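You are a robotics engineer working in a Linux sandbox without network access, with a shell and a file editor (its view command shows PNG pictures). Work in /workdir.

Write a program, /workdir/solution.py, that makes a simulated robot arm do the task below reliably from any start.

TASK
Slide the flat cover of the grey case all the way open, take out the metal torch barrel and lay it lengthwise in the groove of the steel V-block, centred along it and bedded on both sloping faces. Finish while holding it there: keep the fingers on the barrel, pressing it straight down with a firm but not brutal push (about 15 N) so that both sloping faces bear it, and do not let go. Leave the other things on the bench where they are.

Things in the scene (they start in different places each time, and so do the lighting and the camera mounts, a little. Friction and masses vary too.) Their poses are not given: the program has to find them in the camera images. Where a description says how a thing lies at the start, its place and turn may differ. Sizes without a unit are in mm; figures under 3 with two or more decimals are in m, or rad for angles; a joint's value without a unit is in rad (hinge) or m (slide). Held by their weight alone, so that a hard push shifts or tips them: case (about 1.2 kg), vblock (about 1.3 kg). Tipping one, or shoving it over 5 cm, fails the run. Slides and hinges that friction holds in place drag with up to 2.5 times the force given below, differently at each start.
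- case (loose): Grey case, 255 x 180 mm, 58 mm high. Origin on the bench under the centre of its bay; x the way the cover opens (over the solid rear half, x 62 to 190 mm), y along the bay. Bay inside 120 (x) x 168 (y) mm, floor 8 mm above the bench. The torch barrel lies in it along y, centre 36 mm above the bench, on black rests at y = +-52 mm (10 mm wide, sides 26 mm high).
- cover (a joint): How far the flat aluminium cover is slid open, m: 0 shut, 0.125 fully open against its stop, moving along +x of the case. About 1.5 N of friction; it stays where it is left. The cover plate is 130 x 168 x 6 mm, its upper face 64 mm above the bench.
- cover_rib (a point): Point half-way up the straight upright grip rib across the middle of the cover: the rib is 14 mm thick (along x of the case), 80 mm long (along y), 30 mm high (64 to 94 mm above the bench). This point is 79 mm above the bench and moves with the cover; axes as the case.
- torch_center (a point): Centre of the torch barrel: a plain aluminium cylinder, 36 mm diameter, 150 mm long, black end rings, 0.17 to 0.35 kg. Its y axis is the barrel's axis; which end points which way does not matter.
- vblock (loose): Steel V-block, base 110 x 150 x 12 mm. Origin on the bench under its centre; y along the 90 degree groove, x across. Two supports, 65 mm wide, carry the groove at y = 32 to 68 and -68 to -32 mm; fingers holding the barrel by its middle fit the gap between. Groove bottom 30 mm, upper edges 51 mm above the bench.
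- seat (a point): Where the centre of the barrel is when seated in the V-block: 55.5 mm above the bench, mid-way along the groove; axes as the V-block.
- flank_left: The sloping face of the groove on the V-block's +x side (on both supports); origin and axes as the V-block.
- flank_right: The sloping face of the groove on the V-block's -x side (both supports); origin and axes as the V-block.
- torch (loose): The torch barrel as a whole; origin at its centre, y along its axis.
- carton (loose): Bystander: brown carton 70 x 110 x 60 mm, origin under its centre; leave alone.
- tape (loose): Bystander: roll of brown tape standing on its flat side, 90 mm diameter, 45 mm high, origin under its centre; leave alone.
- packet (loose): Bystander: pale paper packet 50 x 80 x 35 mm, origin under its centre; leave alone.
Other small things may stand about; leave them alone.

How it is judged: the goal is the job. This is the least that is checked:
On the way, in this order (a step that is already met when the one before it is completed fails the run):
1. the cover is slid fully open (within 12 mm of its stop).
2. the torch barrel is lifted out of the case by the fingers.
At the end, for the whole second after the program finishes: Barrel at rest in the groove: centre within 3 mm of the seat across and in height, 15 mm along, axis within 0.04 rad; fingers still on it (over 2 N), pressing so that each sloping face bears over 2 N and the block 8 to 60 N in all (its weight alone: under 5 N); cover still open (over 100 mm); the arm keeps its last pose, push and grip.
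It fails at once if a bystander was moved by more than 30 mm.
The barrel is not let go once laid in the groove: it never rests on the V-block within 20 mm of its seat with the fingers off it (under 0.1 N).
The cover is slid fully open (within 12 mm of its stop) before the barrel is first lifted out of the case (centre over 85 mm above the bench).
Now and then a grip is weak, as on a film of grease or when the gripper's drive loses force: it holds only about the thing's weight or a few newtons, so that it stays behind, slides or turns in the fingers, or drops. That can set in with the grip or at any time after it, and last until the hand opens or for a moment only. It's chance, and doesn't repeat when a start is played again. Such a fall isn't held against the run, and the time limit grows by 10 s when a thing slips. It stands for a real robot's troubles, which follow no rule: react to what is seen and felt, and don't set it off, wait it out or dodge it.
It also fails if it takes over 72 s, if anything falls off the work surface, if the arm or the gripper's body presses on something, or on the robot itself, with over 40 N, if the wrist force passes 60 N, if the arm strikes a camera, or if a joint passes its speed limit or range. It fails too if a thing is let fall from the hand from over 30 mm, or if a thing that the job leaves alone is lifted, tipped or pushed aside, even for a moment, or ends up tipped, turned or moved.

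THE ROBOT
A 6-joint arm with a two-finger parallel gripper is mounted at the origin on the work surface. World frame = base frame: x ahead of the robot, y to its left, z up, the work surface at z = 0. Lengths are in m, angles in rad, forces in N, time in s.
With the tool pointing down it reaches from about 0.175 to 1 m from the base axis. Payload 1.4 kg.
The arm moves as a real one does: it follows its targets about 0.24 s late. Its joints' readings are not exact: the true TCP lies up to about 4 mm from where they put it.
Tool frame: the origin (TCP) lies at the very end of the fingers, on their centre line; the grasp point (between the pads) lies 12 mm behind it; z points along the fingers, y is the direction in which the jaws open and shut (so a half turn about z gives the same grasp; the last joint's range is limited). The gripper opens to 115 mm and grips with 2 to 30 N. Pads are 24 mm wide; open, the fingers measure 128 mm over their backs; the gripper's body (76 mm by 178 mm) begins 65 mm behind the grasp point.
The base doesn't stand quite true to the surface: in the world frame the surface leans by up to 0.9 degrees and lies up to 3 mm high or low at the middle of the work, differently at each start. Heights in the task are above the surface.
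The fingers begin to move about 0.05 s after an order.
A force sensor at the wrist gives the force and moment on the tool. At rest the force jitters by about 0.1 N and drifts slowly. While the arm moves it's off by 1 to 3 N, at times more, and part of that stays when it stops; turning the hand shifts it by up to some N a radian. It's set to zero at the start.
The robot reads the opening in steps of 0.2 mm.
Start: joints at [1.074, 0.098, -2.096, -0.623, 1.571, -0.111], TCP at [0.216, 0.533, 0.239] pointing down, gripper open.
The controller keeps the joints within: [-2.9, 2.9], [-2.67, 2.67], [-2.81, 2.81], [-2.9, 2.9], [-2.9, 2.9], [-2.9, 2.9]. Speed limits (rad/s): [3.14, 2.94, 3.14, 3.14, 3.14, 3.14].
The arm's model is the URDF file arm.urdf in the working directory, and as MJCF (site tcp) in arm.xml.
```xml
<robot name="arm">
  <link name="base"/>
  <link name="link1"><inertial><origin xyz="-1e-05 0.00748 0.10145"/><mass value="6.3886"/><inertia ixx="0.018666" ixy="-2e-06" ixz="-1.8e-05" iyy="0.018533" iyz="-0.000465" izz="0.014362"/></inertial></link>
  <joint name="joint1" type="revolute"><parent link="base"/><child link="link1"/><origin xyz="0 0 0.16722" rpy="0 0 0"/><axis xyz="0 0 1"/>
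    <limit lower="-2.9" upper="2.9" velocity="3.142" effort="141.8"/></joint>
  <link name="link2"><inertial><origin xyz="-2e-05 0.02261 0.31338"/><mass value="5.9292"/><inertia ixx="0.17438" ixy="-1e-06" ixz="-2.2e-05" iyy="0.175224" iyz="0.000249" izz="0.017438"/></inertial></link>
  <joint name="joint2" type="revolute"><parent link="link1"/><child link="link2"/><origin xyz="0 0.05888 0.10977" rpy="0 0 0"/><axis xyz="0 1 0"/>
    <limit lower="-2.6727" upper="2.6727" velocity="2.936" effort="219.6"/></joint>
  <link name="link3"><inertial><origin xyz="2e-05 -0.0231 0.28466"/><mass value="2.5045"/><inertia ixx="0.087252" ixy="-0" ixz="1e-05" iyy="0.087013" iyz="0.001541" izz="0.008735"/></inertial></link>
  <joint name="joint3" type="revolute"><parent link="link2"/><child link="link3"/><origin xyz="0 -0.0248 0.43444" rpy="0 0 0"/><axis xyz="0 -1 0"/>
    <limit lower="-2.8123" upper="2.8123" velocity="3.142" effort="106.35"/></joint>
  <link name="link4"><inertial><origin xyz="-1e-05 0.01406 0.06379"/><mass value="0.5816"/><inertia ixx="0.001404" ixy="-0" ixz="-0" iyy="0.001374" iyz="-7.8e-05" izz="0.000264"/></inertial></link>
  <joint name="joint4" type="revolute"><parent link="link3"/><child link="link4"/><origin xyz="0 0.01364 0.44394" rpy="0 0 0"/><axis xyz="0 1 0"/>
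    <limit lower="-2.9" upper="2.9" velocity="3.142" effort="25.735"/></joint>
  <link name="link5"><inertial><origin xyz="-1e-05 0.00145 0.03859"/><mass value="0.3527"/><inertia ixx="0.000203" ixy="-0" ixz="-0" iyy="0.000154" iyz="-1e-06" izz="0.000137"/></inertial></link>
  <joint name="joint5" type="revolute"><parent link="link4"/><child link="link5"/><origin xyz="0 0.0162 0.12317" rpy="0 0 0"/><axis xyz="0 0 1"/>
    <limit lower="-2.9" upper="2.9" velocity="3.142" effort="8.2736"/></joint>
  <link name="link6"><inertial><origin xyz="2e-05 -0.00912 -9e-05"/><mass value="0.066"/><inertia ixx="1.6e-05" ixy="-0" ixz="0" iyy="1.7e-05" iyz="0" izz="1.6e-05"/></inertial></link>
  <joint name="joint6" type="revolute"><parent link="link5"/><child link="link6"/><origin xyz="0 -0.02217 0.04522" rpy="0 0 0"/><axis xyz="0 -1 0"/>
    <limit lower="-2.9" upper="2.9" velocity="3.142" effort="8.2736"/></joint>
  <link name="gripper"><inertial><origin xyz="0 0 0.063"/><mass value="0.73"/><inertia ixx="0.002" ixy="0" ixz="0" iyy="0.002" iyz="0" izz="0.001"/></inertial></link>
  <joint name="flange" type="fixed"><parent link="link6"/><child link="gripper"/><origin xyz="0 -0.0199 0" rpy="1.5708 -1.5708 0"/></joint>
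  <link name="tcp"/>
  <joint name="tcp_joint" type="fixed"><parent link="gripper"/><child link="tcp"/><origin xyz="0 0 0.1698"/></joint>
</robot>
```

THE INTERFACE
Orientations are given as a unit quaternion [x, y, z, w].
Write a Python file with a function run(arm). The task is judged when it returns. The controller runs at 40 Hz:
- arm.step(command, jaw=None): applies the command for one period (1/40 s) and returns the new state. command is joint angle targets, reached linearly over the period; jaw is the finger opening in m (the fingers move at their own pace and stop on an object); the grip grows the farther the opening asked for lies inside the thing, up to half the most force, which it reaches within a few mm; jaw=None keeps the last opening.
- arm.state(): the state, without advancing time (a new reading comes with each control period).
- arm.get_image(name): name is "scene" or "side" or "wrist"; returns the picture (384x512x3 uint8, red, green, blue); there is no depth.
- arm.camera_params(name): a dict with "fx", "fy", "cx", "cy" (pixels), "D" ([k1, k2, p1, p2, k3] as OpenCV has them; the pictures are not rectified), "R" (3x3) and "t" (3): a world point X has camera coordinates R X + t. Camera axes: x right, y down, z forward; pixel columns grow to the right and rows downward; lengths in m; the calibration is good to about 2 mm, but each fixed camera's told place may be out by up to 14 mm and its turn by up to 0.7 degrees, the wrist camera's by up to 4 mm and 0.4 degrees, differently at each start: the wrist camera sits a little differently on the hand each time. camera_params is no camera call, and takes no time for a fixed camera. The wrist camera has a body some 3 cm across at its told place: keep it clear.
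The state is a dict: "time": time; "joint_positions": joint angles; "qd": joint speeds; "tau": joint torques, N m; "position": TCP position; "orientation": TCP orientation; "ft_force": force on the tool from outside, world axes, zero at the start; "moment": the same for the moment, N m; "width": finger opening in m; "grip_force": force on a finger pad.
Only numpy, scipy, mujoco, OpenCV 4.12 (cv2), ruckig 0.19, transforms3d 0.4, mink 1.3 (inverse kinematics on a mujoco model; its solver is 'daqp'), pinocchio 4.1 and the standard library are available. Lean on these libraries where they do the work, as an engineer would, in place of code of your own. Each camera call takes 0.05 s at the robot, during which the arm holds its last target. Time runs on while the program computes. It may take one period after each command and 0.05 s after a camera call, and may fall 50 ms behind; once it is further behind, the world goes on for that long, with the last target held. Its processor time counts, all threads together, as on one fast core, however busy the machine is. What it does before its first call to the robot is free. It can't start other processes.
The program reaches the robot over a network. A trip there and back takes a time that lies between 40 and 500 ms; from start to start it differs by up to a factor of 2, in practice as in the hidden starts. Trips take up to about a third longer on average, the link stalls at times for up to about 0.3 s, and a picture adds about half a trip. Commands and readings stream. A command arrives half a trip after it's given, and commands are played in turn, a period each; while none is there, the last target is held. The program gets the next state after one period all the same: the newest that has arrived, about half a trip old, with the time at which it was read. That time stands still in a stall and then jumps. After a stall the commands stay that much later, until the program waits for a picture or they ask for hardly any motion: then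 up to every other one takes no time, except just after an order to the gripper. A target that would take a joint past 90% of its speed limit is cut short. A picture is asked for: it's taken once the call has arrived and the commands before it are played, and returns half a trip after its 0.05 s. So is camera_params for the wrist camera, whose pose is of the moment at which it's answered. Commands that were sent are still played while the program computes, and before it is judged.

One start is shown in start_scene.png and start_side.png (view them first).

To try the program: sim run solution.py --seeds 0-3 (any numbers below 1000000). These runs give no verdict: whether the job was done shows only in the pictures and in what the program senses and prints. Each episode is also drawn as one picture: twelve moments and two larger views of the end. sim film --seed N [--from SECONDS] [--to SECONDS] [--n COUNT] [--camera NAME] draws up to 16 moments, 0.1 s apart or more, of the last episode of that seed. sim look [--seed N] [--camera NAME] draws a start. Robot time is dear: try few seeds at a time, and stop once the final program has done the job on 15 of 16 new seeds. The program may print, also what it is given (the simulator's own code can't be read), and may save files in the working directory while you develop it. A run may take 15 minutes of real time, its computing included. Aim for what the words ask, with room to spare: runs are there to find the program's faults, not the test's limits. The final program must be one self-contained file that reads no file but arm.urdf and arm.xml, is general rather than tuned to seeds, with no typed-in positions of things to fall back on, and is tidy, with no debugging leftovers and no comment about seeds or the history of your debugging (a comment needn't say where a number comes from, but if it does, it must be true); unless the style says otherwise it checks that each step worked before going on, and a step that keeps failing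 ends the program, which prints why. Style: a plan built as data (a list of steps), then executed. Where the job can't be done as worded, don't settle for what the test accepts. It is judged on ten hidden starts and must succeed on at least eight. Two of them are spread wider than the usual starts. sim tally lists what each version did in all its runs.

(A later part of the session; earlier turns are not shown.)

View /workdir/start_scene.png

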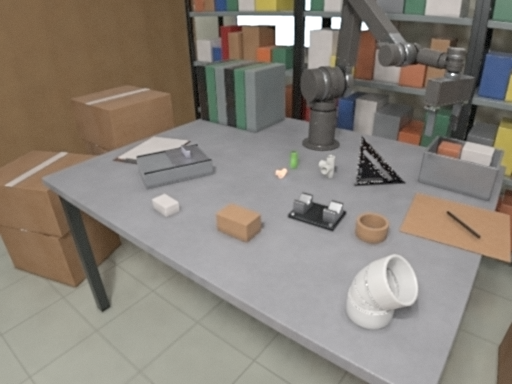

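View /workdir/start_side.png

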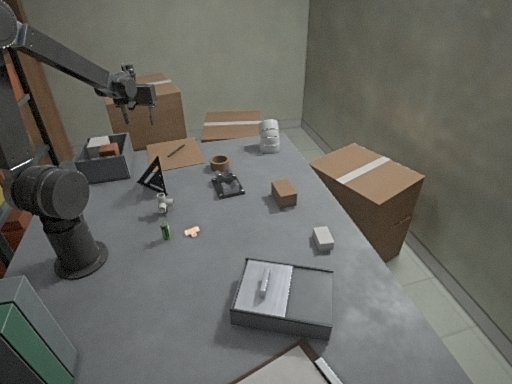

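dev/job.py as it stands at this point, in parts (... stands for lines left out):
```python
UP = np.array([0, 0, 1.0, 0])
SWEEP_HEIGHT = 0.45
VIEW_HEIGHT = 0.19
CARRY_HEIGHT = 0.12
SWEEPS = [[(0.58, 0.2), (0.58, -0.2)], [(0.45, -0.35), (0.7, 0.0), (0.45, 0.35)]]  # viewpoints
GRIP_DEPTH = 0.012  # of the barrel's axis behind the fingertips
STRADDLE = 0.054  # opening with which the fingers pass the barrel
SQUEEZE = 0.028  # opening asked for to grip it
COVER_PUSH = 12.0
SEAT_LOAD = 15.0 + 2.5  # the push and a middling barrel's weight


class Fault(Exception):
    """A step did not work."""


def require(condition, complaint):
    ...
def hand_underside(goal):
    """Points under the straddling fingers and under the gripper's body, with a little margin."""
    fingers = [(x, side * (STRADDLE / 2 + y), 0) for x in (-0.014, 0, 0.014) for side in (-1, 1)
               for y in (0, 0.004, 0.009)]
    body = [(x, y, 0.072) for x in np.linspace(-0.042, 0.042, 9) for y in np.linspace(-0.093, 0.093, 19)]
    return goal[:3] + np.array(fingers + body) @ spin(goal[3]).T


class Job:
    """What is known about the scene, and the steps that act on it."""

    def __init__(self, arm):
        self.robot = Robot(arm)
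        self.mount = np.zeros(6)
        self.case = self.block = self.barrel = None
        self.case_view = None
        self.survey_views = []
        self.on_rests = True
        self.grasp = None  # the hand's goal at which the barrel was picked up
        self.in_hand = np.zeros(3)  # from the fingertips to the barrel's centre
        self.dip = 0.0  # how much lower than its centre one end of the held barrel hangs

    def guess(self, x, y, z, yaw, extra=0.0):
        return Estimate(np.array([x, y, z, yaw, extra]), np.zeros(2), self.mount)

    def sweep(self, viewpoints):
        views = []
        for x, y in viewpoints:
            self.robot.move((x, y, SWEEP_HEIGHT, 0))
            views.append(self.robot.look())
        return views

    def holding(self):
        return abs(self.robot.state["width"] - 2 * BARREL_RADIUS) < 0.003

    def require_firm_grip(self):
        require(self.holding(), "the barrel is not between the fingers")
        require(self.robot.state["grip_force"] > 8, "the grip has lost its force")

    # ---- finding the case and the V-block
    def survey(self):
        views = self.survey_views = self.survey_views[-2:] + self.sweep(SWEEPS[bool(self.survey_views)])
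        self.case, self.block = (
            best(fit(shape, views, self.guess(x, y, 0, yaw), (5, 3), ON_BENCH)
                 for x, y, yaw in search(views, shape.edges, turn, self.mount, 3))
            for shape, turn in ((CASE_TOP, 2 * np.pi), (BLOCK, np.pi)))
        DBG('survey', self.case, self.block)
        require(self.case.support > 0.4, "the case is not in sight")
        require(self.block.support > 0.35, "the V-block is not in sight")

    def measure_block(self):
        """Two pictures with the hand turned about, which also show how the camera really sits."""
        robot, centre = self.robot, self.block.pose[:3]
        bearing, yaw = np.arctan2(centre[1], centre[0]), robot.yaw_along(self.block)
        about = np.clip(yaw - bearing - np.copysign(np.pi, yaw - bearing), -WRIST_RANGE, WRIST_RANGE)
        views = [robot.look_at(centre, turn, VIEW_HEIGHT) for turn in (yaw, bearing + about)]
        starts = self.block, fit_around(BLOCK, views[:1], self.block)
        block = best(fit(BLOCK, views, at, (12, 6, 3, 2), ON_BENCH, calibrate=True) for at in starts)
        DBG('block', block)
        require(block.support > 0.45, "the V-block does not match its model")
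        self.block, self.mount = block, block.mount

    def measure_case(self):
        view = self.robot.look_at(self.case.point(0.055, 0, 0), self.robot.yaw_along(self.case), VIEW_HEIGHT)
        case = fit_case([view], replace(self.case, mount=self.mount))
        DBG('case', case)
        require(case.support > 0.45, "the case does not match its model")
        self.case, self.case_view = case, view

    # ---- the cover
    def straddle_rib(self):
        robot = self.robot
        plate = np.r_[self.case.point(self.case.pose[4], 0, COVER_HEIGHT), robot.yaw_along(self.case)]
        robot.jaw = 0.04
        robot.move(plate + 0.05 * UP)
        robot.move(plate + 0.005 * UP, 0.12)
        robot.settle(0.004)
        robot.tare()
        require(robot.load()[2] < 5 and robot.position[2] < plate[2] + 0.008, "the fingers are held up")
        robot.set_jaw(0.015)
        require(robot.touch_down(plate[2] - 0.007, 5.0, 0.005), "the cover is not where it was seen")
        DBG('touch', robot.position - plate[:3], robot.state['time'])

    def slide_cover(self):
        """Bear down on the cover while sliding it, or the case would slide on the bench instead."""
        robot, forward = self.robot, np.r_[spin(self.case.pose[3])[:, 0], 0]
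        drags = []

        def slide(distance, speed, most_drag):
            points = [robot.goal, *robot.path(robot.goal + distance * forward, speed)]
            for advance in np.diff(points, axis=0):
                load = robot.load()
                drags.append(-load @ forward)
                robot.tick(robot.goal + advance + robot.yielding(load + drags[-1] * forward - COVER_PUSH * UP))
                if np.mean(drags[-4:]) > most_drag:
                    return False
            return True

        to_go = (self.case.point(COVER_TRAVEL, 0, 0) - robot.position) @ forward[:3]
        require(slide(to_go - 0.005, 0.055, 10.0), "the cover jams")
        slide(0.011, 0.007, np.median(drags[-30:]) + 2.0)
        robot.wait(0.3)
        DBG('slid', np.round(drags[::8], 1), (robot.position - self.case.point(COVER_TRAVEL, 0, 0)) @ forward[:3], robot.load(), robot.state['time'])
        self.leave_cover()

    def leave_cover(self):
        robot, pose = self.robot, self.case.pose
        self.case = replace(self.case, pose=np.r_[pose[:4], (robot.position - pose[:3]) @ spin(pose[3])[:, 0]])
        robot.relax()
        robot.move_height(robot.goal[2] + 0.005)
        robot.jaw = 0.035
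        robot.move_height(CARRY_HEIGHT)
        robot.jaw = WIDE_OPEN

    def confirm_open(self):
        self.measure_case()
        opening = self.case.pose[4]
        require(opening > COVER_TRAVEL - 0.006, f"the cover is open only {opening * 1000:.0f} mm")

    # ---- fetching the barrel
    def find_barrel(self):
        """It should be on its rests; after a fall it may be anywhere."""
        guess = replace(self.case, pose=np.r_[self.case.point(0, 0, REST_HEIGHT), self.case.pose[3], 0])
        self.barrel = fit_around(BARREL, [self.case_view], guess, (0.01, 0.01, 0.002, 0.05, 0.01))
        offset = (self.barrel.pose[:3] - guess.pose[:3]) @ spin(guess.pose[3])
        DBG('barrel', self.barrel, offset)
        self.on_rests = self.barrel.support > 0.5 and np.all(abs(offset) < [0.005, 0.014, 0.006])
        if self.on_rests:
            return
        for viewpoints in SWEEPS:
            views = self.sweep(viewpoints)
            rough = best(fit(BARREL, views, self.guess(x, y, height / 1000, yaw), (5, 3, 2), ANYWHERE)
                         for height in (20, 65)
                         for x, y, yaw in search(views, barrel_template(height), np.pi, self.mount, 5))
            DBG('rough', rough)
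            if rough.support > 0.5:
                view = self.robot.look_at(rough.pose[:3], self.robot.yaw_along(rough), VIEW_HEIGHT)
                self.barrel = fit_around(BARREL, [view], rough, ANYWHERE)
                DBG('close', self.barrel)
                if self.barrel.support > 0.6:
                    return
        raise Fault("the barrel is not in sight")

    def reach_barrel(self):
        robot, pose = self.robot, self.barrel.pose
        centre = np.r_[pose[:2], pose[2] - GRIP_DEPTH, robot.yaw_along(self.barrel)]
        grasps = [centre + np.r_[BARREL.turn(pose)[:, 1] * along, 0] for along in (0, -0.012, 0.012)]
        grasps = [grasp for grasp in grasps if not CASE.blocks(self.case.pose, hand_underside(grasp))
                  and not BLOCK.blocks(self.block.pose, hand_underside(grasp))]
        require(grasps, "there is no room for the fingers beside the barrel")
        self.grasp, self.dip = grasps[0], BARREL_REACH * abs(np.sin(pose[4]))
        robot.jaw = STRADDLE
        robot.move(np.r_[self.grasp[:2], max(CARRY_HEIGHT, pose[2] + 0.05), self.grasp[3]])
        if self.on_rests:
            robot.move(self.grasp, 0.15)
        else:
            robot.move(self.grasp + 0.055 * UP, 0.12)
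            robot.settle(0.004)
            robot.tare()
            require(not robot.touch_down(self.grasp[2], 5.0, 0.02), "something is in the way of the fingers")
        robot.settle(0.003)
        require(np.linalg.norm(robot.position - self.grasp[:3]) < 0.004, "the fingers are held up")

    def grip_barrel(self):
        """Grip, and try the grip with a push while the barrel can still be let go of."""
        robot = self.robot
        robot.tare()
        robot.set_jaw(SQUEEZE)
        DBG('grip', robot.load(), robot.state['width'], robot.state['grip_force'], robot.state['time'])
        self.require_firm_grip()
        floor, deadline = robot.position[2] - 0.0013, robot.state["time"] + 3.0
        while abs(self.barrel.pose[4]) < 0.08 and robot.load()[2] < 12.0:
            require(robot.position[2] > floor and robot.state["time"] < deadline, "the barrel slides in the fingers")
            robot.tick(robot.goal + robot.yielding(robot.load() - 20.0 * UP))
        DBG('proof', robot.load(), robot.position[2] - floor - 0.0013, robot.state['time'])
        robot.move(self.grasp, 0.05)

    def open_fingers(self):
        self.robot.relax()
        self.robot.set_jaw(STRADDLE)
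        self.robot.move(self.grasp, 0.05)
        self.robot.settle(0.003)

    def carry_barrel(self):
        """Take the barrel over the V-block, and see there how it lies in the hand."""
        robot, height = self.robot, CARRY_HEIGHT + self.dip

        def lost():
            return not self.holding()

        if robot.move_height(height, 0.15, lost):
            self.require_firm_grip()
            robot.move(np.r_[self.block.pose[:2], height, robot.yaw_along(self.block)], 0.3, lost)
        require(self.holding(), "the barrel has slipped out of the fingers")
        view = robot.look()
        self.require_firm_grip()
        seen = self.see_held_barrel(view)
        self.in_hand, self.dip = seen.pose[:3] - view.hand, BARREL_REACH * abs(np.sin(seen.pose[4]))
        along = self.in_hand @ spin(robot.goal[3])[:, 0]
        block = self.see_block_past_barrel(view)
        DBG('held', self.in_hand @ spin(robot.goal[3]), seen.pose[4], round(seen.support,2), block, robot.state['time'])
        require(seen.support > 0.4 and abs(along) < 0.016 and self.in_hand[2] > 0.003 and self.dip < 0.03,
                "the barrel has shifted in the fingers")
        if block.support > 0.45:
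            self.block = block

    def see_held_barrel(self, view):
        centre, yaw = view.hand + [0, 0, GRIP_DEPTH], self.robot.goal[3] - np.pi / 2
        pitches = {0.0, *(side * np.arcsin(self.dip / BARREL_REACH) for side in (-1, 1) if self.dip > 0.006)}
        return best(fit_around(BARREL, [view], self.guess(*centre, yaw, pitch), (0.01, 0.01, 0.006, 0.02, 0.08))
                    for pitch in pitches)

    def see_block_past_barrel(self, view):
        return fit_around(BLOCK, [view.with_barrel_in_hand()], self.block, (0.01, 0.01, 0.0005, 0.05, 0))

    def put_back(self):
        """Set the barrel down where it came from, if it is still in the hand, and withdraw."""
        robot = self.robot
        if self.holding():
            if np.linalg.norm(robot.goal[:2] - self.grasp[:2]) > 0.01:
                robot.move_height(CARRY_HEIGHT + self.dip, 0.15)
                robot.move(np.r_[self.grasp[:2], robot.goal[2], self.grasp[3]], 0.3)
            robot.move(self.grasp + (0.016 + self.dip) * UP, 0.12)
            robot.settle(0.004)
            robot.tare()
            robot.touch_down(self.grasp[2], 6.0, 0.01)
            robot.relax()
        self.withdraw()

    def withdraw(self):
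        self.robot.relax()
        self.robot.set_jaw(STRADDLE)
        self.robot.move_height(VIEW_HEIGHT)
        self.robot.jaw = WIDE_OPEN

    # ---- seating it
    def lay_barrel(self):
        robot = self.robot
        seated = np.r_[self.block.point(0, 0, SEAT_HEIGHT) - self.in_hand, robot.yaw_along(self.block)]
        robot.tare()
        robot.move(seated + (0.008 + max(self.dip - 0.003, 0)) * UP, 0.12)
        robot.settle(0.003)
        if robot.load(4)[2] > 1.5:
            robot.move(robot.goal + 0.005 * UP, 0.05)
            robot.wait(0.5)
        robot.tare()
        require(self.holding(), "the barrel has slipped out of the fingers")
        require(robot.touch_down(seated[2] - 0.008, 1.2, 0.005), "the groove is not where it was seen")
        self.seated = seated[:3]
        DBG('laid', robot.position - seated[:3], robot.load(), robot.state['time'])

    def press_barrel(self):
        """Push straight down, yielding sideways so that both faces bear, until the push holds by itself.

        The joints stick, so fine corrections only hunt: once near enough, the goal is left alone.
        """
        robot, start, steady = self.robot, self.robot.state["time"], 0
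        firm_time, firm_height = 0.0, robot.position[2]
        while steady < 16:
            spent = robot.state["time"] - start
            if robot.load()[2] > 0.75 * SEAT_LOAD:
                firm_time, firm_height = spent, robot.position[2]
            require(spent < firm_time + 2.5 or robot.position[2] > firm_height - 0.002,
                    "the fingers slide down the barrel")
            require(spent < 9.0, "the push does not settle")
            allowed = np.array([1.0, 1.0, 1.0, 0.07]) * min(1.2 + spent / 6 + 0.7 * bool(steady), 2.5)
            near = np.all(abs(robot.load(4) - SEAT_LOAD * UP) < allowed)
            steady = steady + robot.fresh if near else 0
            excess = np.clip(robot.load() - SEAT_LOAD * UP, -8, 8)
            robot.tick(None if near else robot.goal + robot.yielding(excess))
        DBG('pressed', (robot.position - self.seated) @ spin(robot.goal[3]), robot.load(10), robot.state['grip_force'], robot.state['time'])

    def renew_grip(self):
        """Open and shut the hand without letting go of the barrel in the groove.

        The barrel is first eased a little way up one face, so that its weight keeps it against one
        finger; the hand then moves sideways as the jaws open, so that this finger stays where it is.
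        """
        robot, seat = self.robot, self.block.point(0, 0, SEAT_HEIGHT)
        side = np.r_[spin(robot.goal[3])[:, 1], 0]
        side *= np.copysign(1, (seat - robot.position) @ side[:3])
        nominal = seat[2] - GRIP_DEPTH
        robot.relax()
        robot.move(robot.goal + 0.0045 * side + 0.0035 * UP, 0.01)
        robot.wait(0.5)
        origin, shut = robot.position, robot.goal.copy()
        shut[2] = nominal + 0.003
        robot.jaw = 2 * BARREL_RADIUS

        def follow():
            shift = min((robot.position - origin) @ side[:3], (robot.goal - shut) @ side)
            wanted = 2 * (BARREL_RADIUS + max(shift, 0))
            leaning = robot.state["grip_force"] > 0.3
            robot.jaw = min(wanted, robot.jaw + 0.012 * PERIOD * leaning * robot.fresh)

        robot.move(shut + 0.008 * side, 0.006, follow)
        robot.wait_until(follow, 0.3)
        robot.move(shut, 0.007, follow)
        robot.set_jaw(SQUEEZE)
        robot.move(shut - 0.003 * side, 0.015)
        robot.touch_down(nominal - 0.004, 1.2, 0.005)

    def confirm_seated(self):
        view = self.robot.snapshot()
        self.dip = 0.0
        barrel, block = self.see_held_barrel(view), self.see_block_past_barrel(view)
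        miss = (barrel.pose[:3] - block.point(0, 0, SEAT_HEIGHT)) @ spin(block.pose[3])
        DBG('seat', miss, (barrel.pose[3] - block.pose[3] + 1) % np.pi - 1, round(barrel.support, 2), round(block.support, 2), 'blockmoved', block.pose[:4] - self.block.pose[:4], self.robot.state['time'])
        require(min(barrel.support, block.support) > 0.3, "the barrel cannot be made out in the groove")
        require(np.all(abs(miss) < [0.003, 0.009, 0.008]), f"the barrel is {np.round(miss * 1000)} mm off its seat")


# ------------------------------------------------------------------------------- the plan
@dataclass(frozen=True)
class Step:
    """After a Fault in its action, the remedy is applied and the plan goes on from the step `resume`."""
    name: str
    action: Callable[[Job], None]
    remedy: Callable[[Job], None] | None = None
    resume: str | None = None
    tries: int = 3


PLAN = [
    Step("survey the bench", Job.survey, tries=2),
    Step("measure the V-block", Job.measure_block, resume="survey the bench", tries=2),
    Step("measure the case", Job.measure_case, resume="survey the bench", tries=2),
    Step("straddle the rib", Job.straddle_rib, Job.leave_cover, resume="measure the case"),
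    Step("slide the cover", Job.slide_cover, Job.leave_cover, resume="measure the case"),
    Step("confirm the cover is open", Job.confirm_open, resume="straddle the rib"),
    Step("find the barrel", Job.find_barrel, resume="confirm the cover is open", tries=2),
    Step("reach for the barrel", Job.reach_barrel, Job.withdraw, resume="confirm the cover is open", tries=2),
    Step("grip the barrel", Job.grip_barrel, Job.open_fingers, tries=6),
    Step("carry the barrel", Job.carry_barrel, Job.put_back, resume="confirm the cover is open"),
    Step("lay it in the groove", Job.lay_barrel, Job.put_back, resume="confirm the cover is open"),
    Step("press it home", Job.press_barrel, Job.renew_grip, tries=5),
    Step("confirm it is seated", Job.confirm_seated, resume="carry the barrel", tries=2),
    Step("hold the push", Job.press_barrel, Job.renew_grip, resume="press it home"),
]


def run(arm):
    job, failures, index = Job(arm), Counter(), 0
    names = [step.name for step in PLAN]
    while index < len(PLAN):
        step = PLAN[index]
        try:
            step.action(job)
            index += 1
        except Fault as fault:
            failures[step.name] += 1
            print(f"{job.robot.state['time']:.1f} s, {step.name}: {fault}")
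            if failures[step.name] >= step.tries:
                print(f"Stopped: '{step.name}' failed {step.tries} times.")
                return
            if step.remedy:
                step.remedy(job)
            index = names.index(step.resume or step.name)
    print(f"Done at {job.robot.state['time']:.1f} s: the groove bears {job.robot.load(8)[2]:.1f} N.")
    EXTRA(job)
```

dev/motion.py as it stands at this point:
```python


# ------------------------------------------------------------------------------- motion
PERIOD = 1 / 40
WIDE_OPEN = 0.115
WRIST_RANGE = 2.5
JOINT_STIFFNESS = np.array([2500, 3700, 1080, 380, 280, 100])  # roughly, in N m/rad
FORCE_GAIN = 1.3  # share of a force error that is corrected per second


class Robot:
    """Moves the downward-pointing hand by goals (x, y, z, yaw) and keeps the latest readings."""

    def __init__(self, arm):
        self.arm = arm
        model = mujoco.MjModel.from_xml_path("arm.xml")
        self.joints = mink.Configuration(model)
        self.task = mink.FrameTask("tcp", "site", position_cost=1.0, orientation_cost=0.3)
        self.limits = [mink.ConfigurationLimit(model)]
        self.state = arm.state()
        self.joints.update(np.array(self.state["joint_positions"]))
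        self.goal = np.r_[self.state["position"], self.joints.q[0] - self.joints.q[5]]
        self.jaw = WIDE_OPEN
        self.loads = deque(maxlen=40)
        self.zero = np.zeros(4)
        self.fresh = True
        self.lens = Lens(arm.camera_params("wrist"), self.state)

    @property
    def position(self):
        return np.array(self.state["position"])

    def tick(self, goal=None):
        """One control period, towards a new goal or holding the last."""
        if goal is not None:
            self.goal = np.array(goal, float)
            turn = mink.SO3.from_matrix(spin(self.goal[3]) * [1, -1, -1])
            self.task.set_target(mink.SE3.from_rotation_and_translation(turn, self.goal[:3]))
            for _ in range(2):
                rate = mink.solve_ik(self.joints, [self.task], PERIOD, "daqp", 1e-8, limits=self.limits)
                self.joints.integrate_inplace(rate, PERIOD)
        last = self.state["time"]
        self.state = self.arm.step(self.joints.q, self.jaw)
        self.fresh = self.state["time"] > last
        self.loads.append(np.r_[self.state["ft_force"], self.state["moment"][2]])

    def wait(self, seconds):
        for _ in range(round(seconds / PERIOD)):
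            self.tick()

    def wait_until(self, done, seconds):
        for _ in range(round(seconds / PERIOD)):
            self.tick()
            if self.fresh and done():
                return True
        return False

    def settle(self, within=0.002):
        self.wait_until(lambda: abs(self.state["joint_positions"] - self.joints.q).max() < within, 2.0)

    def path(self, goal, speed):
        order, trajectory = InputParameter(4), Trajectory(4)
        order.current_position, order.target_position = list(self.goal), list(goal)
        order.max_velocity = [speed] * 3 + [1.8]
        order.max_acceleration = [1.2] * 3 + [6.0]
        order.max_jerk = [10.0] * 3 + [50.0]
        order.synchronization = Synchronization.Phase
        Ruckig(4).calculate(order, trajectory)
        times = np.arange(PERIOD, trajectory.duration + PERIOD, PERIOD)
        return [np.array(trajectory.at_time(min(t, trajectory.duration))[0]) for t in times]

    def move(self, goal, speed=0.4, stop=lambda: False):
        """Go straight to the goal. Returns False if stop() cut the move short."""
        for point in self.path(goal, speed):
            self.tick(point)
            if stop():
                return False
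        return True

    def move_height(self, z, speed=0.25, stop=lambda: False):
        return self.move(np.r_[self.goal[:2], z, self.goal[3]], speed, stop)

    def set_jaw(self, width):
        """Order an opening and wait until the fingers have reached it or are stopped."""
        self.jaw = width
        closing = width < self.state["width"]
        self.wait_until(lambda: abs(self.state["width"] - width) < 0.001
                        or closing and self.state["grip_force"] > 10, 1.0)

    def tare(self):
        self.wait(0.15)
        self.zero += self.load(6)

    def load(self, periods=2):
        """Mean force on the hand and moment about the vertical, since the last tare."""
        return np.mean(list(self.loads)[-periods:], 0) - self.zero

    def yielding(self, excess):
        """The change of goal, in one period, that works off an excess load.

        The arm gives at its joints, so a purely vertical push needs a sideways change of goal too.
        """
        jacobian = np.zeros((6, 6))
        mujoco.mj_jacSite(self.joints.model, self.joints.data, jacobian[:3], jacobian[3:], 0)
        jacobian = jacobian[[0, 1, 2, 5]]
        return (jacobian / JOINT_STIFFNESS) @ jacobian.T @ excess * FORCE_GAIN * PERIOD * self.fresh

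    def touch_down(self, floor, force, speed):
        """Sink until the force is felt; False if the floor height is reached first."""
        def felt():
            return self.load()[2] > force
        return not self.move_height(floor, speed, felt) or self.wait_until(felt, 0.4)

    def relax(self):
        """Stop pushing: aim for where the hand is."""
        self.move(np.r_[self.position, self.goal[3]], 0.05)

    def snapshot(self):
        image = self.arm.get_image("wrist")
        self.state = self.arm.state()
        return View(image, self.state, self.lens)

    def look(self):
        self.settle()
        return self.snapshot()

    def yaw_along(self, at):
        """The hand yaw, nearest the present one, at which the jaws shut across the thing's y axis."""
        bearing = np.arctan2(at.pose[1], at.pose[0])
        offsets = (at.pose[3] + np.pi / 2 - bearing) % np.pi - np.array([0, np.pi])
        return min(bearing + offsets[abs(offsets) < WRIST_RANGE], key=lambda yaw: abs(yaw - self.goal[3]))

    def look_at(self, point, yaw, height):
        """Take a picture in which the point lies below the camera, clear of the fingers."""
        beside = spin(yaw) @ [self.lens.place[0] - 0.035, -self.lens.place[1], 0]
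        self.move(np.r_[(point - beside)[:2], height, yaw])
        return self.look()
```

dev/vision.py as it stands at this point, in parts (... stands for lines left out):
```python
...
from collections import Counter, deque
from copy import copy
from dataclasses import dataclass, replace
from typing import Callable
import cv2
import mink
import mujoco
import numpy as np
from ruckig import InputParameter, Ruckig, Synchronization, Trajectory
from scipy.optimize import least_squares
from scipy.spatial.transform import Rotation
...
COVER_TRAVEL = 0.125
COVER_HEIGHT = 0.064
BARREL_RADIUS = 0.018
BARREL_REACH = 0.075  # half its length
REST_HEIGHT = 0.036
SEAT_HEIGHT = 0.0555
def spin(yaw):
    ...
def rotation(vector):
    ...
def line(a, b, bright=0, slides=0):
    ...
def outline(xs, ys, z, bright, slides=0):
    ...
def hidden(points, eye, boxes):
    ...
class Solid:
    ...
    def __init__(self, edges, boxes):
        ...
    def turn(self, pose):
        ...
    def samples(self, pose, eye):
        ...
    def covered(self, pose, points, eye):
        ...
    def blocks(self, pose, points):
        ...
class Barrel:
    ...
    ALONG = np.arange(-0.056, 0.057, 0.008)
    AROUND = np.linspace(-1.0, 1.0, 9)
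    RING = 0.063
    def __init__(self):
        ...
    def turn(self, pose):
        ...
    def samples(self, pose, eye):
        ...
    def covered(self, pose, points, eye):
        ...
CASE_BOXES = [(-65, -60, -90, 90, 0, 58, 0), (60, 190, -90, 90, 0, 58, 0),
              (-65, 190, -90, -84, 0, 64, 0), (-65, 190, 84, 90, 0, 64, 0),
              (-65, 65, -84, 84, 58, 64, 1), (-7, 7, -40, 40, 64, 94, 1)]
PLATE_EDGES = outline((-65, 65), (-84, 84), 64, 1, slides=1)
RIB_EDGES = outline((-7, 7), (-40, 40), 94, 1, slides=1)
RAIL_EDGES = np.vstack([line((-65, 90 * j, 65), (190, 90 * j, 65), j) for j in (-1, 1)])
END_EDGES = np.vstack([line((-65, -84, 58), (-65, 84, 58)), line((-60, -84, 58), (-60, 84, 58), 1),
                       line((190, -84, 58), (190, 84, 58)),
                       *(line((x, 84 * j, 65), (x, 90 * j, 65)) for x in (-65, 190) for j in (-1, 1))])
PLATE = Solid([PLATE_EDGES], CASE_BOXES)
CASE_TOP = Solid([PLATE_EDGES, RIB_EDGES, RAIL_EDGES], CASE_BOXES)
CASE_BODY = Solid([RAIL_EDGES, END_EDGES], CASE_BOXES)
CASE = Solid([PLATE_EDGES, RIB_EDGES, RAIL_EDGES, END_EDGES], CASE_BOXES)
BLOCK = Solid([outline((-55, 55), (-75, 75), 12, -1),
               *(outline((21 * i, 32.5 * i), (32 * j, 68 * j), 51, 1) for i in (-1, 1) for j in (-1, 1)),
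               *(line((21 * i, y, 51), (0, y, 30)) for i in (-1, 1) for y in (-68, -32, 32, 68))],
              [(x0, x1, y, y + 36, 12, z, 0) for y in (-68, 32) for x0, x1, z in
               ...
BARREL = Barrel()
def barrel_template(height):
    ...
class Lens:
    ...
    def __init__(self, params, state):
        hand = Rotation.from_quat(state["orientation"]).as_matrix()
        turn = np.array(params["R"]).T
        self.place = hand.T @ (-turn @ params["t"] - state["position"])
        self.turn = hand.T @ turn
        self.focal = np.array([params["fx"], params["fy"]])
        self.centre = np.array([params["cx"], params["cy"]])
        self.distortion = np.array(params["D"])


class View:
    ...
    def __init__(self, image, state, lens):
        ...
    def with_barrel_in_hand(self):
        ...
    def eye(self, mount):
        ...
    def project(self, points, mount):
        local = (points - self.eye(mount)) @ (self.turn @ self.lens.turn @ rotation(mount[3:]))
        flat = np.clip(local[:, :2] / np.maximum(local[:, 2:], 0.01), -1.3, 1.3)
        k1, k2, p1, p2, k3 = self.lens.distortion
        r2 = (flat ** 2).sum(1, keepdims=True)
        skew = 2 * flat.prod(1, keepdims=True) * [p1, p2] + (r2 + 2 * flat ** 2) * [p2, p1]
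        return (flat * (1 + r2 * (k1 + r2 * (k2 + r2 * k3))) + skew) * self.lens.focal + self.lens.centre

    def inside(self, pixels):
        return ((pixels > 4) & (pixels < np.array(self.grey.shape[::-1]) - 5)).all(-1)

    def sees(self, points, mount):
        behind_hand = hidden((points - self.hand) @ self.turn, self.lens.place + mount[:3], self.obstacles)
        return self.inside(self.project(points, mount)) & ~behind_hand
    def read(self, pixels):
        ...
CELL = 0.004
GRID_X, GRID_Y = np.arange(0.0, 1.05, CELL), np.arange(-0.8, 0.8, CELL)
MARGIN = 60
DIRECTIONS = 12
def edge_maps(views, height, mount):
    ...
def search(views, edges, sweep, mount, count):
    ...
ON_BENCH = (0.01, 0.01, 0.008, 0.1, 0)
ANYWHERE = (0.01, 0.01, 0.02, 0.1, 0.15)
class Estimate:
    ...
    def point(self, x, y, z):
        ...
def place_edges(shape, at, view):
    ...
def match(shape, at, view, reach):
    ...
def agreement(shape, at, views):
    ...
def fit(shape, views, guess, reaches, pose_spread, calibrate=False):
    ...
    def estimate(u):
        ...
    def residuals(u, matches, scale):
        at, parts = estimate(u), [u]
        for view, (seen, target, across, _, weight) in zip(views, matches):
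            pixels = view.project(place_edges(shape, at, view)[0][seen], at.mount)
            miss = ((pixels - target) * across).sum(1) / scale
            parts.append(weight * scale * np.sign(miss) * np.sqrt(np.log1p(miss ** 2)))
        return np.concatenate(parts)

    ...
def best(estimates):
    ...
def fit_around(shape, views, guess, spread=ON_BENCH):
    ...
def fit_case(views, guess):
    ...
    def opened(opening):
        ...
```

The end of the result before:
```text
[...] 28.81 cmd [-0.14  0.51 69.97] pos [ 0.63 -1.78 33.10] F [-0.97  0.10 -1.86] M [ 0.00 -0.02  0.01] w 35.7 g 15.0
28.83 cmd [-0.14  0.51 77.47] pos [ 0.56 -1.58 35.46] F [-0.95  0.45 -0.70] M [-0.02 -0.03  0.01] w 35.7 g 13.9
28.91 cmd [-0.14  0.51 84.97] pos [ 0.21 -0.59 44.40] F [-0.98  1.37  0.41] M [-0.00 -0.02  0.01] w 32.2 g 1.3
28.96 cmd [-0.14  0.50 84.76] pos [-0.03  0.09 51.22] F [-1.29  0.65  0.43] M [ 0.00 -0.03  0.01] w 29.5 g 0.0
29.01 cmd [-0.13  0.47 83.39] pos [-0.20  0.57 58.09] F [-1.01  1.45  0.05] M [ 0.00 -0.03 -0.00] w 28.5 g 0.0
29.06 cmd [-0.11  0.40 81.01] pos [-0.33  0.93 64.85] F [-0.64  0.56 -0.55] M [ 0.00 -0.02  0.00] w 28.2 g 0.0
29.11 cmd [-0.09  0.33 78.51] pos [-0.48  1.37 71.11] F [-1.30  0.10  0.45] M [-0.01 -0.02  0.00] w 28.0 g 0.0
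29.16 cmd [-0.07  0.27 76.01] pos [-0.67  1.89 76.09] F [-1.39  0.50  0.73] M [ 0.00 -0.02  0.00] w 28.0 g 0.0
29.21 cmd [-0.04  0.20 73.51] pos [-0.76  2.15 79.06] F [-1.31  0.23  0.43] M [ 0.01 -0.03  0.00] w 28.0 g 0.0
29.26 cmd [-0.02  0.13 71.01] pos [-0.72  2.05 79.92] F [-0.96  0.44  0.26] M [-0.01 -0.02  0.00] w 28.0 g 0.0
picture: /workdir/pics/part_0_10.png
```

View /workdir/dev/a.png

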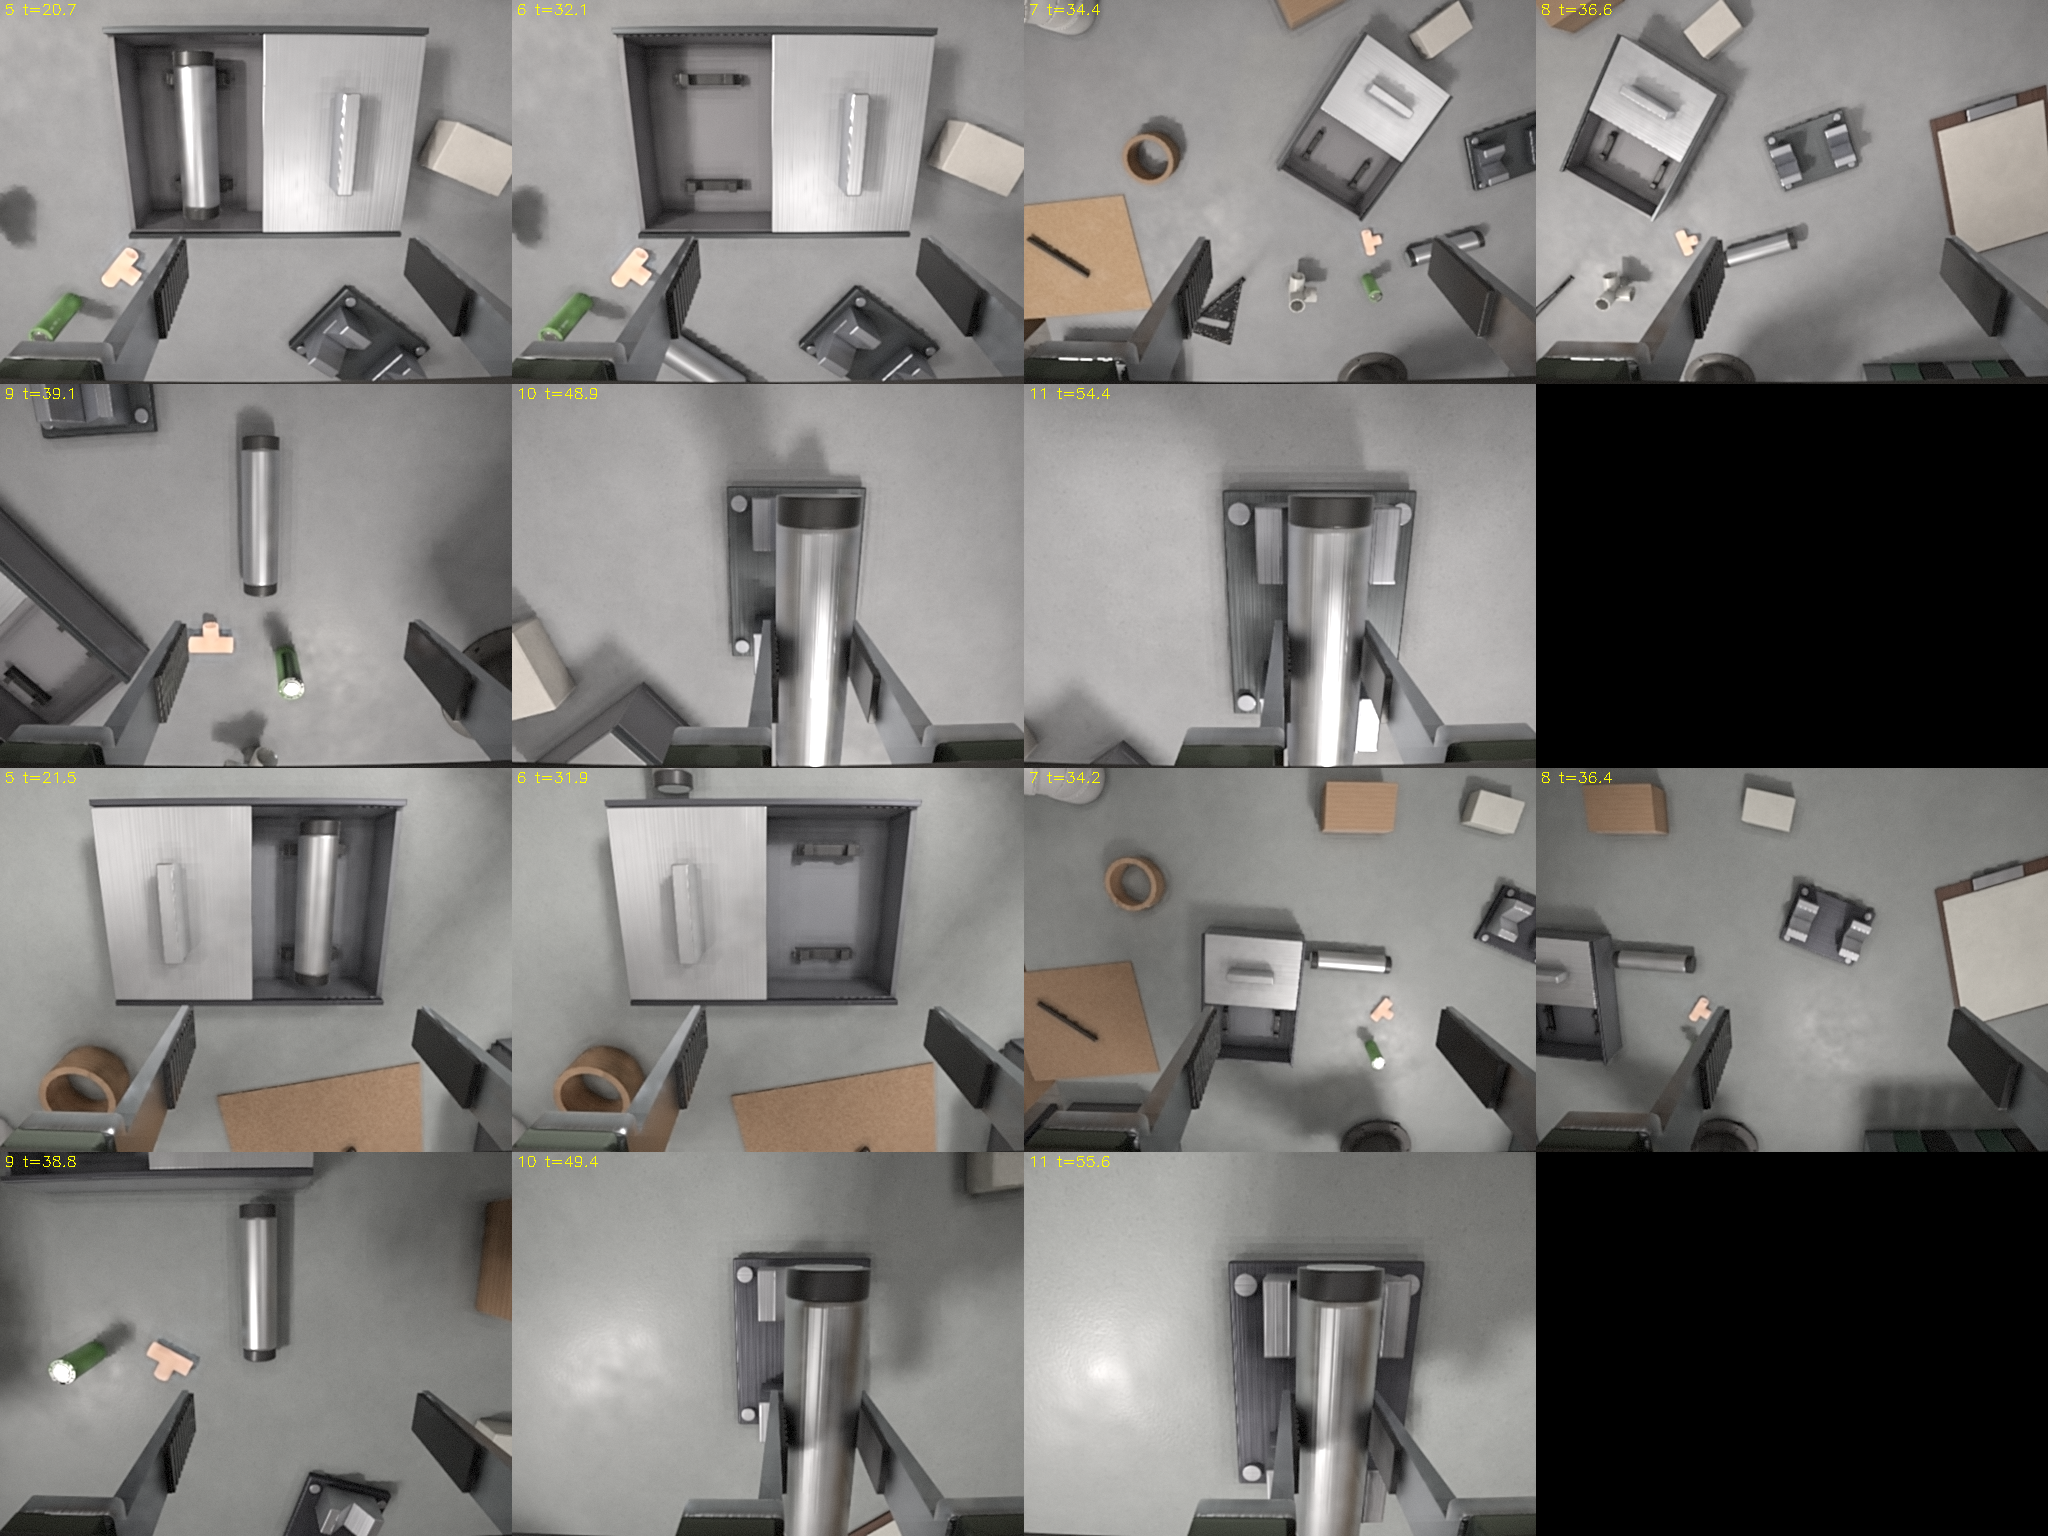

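```bash
cd /workdir; python - <<'E'
def rep(a,b):
    global j
    assert a in j,a
    j=j.replace(a,b)
j=open('dev/job.py').read()
rep("SEAT_LOAD = 15.0 + 2.5  # the push and a middling barrel's weight","SEAT_LOAD = 18.5  # a push of about 15 N and the barrel's weight")
rep("robot.load()[2] > 0.75 * SEAT_LOAD","robot.load()[2] > FIRM")
rep("robot.load()[2] < 12.0:","robot.load()[2] < FIRM:")
rep("COVER_PUSH = 12.0\n","COVER_PUSH = 12.0\nFIRM = 12.0  # a grip that cannot pass on this push is weak\n")
rep("np.median(drags[-30:]) + 2.0)","max(np.median(drags[-30:]) + 2.0, 5.0))")
rep("drags = []","drags = [0.0]")
rep('''        self.measure_case()
        opening =''','''        opening =''')
rep('''    def require_firm_grip(self):
        require(self.holding(), "the barrel is not between the fingers")
        require(self.robot.state["grip_force"] > 8, "the grip has lost its force")

''','')
rep('''        """Grip, and try the grip with a push while the barrel can still be let go of."""
        robot = self.robot
        robot.tare()
        robot.set_jaw(SQUEEZE)
''','''        robot = self.robot
        robot.tare()
        robot.set_jaw(SQUEEZE)
''')
rep('''        self.require_firm_grip()
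        floor, deadline''','''        require(self.holding(), "the barrel is not between the fingers")

    def try_grip(self):
        """Push down on the barrel while it may still be let go of. A tilted one would only shift."""
        robot = self.robot
        require(robot.state["grip_force"] > 8, "the grip has lost its force")
        floor, deadline''')
rep('''            self.require_firm_grip()
''','''            require(robot.state["grip_force"] > 8, "the grip has lost its force")
''')
rep('''        view = robot.look()
        self.require_firm_grip()
''','''        view = robot.look()
        require(self.holding(), "the barrel has slipped out of the fingers")
''')
rep('''        centre = np.r_[pose[:2], pose[2] - GRIP_DEPTH, robot.yaw_along(self.barrel)]
''','''        bench = min((self.case.pose, self.block.pose), key=lambda near: np.linalg.norm(near[:2] - pose[:2]))[2]
        centre = np.r_[pose[:2], max(pose[2], bench + BARREL_RADIUS) - GRIP_DEPTH, robot.yaw_along(self.barrel)]
''')
rep("(0.01, 0.01, 0.0005, 0.05, 0))","(0.01, 0.01, 0.0005, 0.01, 0))")
rep("        if block.support > 0.45:","        if block.support > 0.35:")
rep('''        require(robot.load()[2] < 5 and robot.position[2] < plate[2] + 0.008, "the fingers are held up")''','''        require(robot.position[2] < plate[2] + 0.008, "the fingers are held up")''')
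a=j.index("PLAN = ["); b=j.index("def run(arm)")
j=j[:a]+'''PLAN = [
    Step("survey the bench", Job.survey, tries=2),
    Step("measure the V-block", Job.measure_block, resume="survey the bench", tries=2),
    Step("measure the case", Job.measure_case, resume="survey the bench", tries=2),
    Step("straddle the rib", Job.straddle_rib, Job.leave_cover, resume="measure the case"),
    Step("slide the cover", Job.slide_cover, Job.leave_cover, resume="measure the case"),
    Step("look into the case", Job.measure_case),
    Step("confirm the cover is open", Job.confirm_open, resume="straddle the rib"),
    Step("find the barrel", Job.find_barrel, resume="look into the case", tries=2),
    Step("reach for the barrel", Job.reach_barrel, Job.withdraw, resume="look into the case", tries=2),
    Step("grip the barrel", Job.grip_barrel, Job.withdraw, resume="look into the case"),
    Step("try the grip", Job.try_grip, Job.open_fingers, resume="grip the barrel", tries=8),
    Step("carry the barrel", Job.carry_barrel, Job.put_back, resume="look into the case", tries=4),
    Step("lay it in the groove", Job.lay_barrel, Job.put_back, resume="look into the case"),
    Step("press it home", Job.press_barrel, Job.renew_grip, tries=5),
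    Step("confirm it is seated", Job.confirm_seated, resume="carry the barrel", tries=2),
    Step("hold the push", Job.press_barrel, Job.renew_grip, resume="press it home"),
]


'''+j[b:]
open('dev/job.py','w').write(j)
j=open('dev/motion.py').read()
rep("WRIST_RANGE = 2.5","WRIST_RANGE = 2.3  # how far the hand may turn from the arm's bearing")
rep("self.goal[3]], 0.05)","self.goal[3]], 0.2)")
open('dev/motion.py','w').write(j)
j=open('dev/vision.py').read()
a=j.index("        flat = np.clip("); b=j.index("    def inside")
j=j[:a]+'''        rays = np.clip(local / np.maximum(abs(local[:, 2:]), 0.01), [-1.3, -1.3, 1], [1.3, 1.3, 1])
        return cv2.projectPoints(rays, np.zeros(3), np.zeros(3), self.lens.matrix, self.lens.distortion)[0][:, 0]

'''+j[b:]
rep('''        self.focal = np.array([params["fx"], params["fy"]])
        self.centre = np.array([params["cx"], params["cy"]])
''','''        self.matrix = np.array([[params["fx"], 0, params["cx"]], [0, params["fy"], params["cy"]], [0, 0, 1]])
''')
rep('''            pixels = view.project(place_edges(shape, at, view)[0][seen], at.mount)
''','''            pixels = view.project(place_edges(shape, at, view)[0], at.mount)[seen]
''')
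open('dev/vision.py','w').write(j)
E
cat > dev/t5.py <<'E'
import sys,os; sys.path.insert(0,'dev')
from vision import *
import pickle,time,glob
from multiprocessing import Pool
np.set_printoptions(precision=1,suppress=True,linewidth=220)
def degrade(im,k,rng):
    f=im.astype(np.float32)
    if k==1: f=f*.35+rng.normal(size=f.shape)*3
    if k==2: f=f*1.7
    if k==3: f=cv2.GaussianBlur(f,(0,0),1.)*.6+20+rng.normal(size=f.shape)*4
    return np.clip(f,0,255).astype(np.uint8)
def one(f):
    cam,pics,log=pickle.load(open(f,'rb')); lens=Lens(*cam); out=[]; rng=np.random.default_rng(0); z=np.zeros(6); ref=None
    for k in range(4):
        vs=[View(degrade(p[1],k,rng),p[2],lens) for p in pics[:6]]; t=time.process_time()
        G=lambda x,y,a:Estimate(np.array([x,y,0,a,0]),np.zeros(2),z); R=[]
        for sh,tu in ((CASE_TOP,2*np.pi),(BLOCK,np.pi)):
            F=[fit(sh,vs[:2],G(*g),(5,3),ON_BENCH) for g in search(vs[:2],sh.edges,tu,z,3)]; R.append((best(F),sorted(e.support for e in F)[-2]))
        t1=time.process_time()-t
        (c,c2),(b,b2)=R
        B=best(fit(BLOCK,vs[2:4],at,(12,6,3,2),ON_BENCH,calibrate=True) for at in (b,fit_around(BLOCK,vs[2:3],b)))
        C=fit_case([vs[4]],replace(c,mount=B.mount)); C2=fit_case([vs[5]],replace(C,pose=np.r_[C.pose[:4],.127]))
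        g=replace(C2,pose=np.r_[C2.point(0,0,.036),C2.pose[3],0]); T=fit_around(BARREL,[vs[5]],g,(0.01,0.01,0.002,0.05,0.01))
        v=np.r_[B.pose[:3],C.pose[[0,1,2,4]],C2.pose[4],T.pose[:3]]*1e3
        if ref is None: ref=v
        out.append(f"{f[8:16]} {k} surv {c.support:.2f}/{c2:.2f} {b.support:.2f}/{b2:.2f} close {B.support:.2f} {C.support:.2f} {C2.support:.2f} {T.support:.2f} open {C2.pose[4]*1e3:.1f} maxdev {abs(v-ref).max():.1f}@{abs(v-ref).argmax()} t {t1:.2f} {time.process_time()-t:.2f}")
    return '\n'.join(out)
if __name__=='__main__':
    fs=[f for f in sorted(glob.glob('dev/rec_*.pkl')) if f[8:16] not in('ded79db6','9926a9c4')]
    if sys.argv[1:]: fs=[f'dev/rec_{a}.pkl' for a in sys.argv[1:]]
    print('\n'.join(Pool(4).map(one,fs)))
E
OPENBLAS_NUM_THREADS=1 python dev/t5.py
```

```text
18c6293d 0 surv 0.64/0.45 0.70/0.49 close 0.80 0.71 0.68 0.89 open 124.0 maxdev 0.0@0 t 0.78 1.36
18c6293d 1 surv 0.62/0.42 0.69/0.48 close 0.80 0.68 0.65 0.84 open 124.2 maxdev 0.6@2 t 0.75 1.36
18c6293d 2 surv 0.55/0.41 0.67/0.43 close 0.75 0.71 0.61 0.90 open 123.7 maxdev 0.4@10 t 0.77 1.36
18c6293d 3 surv 0.51/0.33 0.61/0.42 close 0.77 0.62 0.57 0.79 open 124.4 maxdev 1.0@2 t 0.83 1.42
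19faaa5c 0 surv 0.67/0.52 0.55/0.34 close 0.70 0.71 0.67 0.68 open 124.9 maxdev 0.0@0 t 0.78 1.38
19faaa5c 1 surv 0.64/0.50 0.53/0.30 close 0.67 0.68 0.65 0.60 open 125.0 maxdev 0.4@10 t 0.74 1.35
19faaa5c 2 surv 0.58/0.52 0.34/0.12 close 0.63 0.63 0.64 0.72 open 124.6 maxdev 1.3@10 t 0.74 1.33
19faaa5c 3 surv 0.55/0.39 0.45/0.24 close 0.58 0.62 0.59 0.49 open 125.1 maxdev 7.0@8 t 0.74 1.35
3da8761b 0 surv 0.68/0.48 0.69/0.35 close 0.84 0.76 0.72 0.85 open 124.9 maxdev 0.0@0 t 0.79 1.38
3da8761b 1 surv 0.66/0.40 0.68/0.33 close 0.83 0.73 0.71 0.79 open 125.0 maxdev 0.6@10 t 0.71 1.29
3da8761b 2 surv 0.68/0.48 0.55/0.32 close 0.80 0.74 0.68 0.86 open 124.8 maxdev 0.4@10 t 0.75 1.32
3da8761b 3 surv 0.59/0.37 0.56/0.27 close 0.77 0.65 0.64 0.70 open 125.0 maxdev 0.6@10 t 0.74 1.33
462df0f5 0 surv 0.80/0.56 0.69/0.46 close 0.79 0.72 0.68 0.87 open 122.7 maxdev 0.0@0 t 0.78 1.36
462df0f5 1 surv 0.78/0.54 0.69/0.43 close 0.78 0.70 0.66 0.82 open 122.9 maxdev 0.4@2 t 0.70 1.29
462df0f5 2 surv 0.79/0.56 0.68/0.46 close 0.78 0.71 0.66 0.88 open 122.6 maxdev 1.8@6 t 0.74 1.31
462df0f5 3 surv 0.72/0.41 0.57/0.37 close 0.74 0.60 0.57 0.75 open 122.9 maxdev 0.9@2 t 0.67 1.26
a01e39a0 0 surv 0.78/0.47 0.68/0.38 close 0.78 0.79 0.80 0.91 open 124.6 maxdev 0.0@0 t 0.74 1.32
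a01e39a0 1 surv 0.75/0.54 0.66/0.37 close 0.77 0.78 0.78 0.88 open 124.6 maxdev 0.2@3 t 0.67 1.20
a01e39a0 2 surv 0.77/0.56 0.63/0.42 close 0.76 0.76 0.73 0.92 open 124.4 maxdev 0.3@10 t 0.73 1.31
a01e39a0 3 surv 0.67/0.47 0.56/0.23 close 0.69 0.72 0.74 0.81 open 124.5 maxdev 0.3@2 t 0.73 1.31
a6319ea6 0 surv 0.68/0.46 0.71/0.49 close 0.79 0.82 0.83 0.79 open 124.5 maxdev 0.0@0 t 0.76 1.34
a6319ea6 1 surv 0.68/0.43 0.70/0.46 close 0.77 0.81 0.81 0.74 open 124.6 maxdev 0.4@10 t 0.70 1.25
a6319ea6 2 surv 0.60/0.47 0.68/0.45 close 0.76 0.80 0.77 0.81 open 124.4 maxdev 0.3@10 t 0.71 1.27
a6319ea6 3 surv 0.62/0.35 0.59/0.37 close 0.69 0.74 0.77 0.66 open 124.4 maxdev 0.6@10 t 0.73 1.31
bb51d70b 0 surv 0.75/0.54 0.72/0.39 close 0.76 0.83 0.79 0.78 open 122.7 maxdev 0.0@0 t 0.75 1.35
bb51d70b 1 surv 0.74/0.53 0.70/0.38 close 0.76 0.82 0.77 0.76 open 122.8 maxdev 0.1@7 t 0.74 1.32
bb51d70b 2 surv 0.59/0.54 0.70/0.45 close 0.69 0.81 0.71 0.80 open 122.5 maxdev 0.5@10 t 0.73 1.33
bb51d70b 3 surv 0.68/0.44 0.61/0.31 close 0.70 0.76 0.74 0.70 open 122.8 maxdev 0.7@10 t 0.73 1.32
c4bbf63d 0 surv 0.65/0.50 0.58/0.35 close 0.78 0.76 0.77 0.91 open 124.9 maxdev 0.0@0 t 0.76 1.35
c4bbf63d 1 surv 0.64/0.48 0.55/0.37 close 0.77 0.75 0.76 0.89 open 124.9 maxdev 0.6@10 t 0.73 1.30
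c4bbf63d 2 surv 0.62/0.61 0.51/0.29 close 0.75 0.73 0.73 0.91 open 119.5 maxdev 5.4@7 t 0.76 1.33
c4bbf63d 3 surv 0.57/0.44 0.49/0.29 close 0.69 0.71 0.73 0.82 open 125.0 maxdev 0.8@2 t 0.70 1.27
d4676169 0 surv 0.75/0.57 0.64/0.33 close 0.76 0.80 0.81 0.89 open 124.3 maxdev 0.0@0 t 0.71 1.32
d4676169 1 surv 0.74/0.56 0.61/0.32 close 0.75 0.78 0.79 0.84 open 124.4 maxdev 0.4@10 t 0.72 1.33
d4676169 2 surv 0.74/0.57 0.64/0.34 close 0.73 0.81 0.73 0.90 open 124.0 maxdev 0.4@7 t 0.75 1.35
d4676169 3 surv 0.70/0.47 0.53/0.23 close 0.69 0.72 0.73 0.78 open 124.3 maxdev 0.6@10 t 0.72 1.29
e49d103c 0 surv 0.66/0.56 0.66/0.38 close 0.83 0.77 0.81 0.81 open 124.7 maxdev 0.0@0 t 0.69 1.25
e49d103c 1 surv 0.66/0.55 0.63/0.27 close 0.81 0.77 0.80 0.77 open 124.8 maxdev 0.1@2 t 0.70 1.29
e49d103c 2 surv 0.57/0.52 0.63/0.26 close 0.77 0.70 0.53 0.82 open 126.4 maxdev 25.8@6 t 0.75 1.36
e49d103c 3 surv 0.63/0.49 0.53/0.18 close 0.74 0.72 0.76 0.67 open 124.7 maxdev 0.4@10 t 0.75 1.33
f48f36b1 0 surv 0.64/0.44 0.70/0.49 close 0.81 0.71 0.70 0.88 open 124.0 maxdev 0.0@0 t 0.69 1.26
f48f36b1 1 surv 0.62/0.42 0.69/0.47 close 0.80 0.68 0.68 0.82 open 124.2 maxdev 0.2@7 t 0.72 1.34
f48f36b1 2 surv 0.56/0.41 0.67/0.47 close 0.75 0.71 0.63 0.89 open 124.0 maxdev 0.4@2 t 0.71 1.31
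f48f36b1 3 surv 0.51/0.33 0.61/0.42 close 0.77 0.62 0.59 0.79 open 124.2 maxdev 0.6@2 t 0.68 1.27
ffb256c5 0 surv 0.79/0.53 0.60/0.31 close 0.80 0.66 0.70 0.89 open 124.6 maxdev 0.0@0 t 0.76 1.36
ffb256c5 1 surv 0.79/0.52 0.60/0.31 close 0.80 0.66 0.69 0.87 open 124.7 maxdev 0.3@10 t 0.76 1.36
ffb256c5 2 surv 0.74/0.53 0.56/0.32 close 0.78 0.64 0.68 0.91 open 124.3 maxdev 1.0@5 t 0.71 1.28
ffb256c5 3 surv 0.74/0.45 0.52/0.24 close 0.71 0.59 0.63 0.82 open 124.7 maxdev 0.4@10 t 0.68 1.27
```

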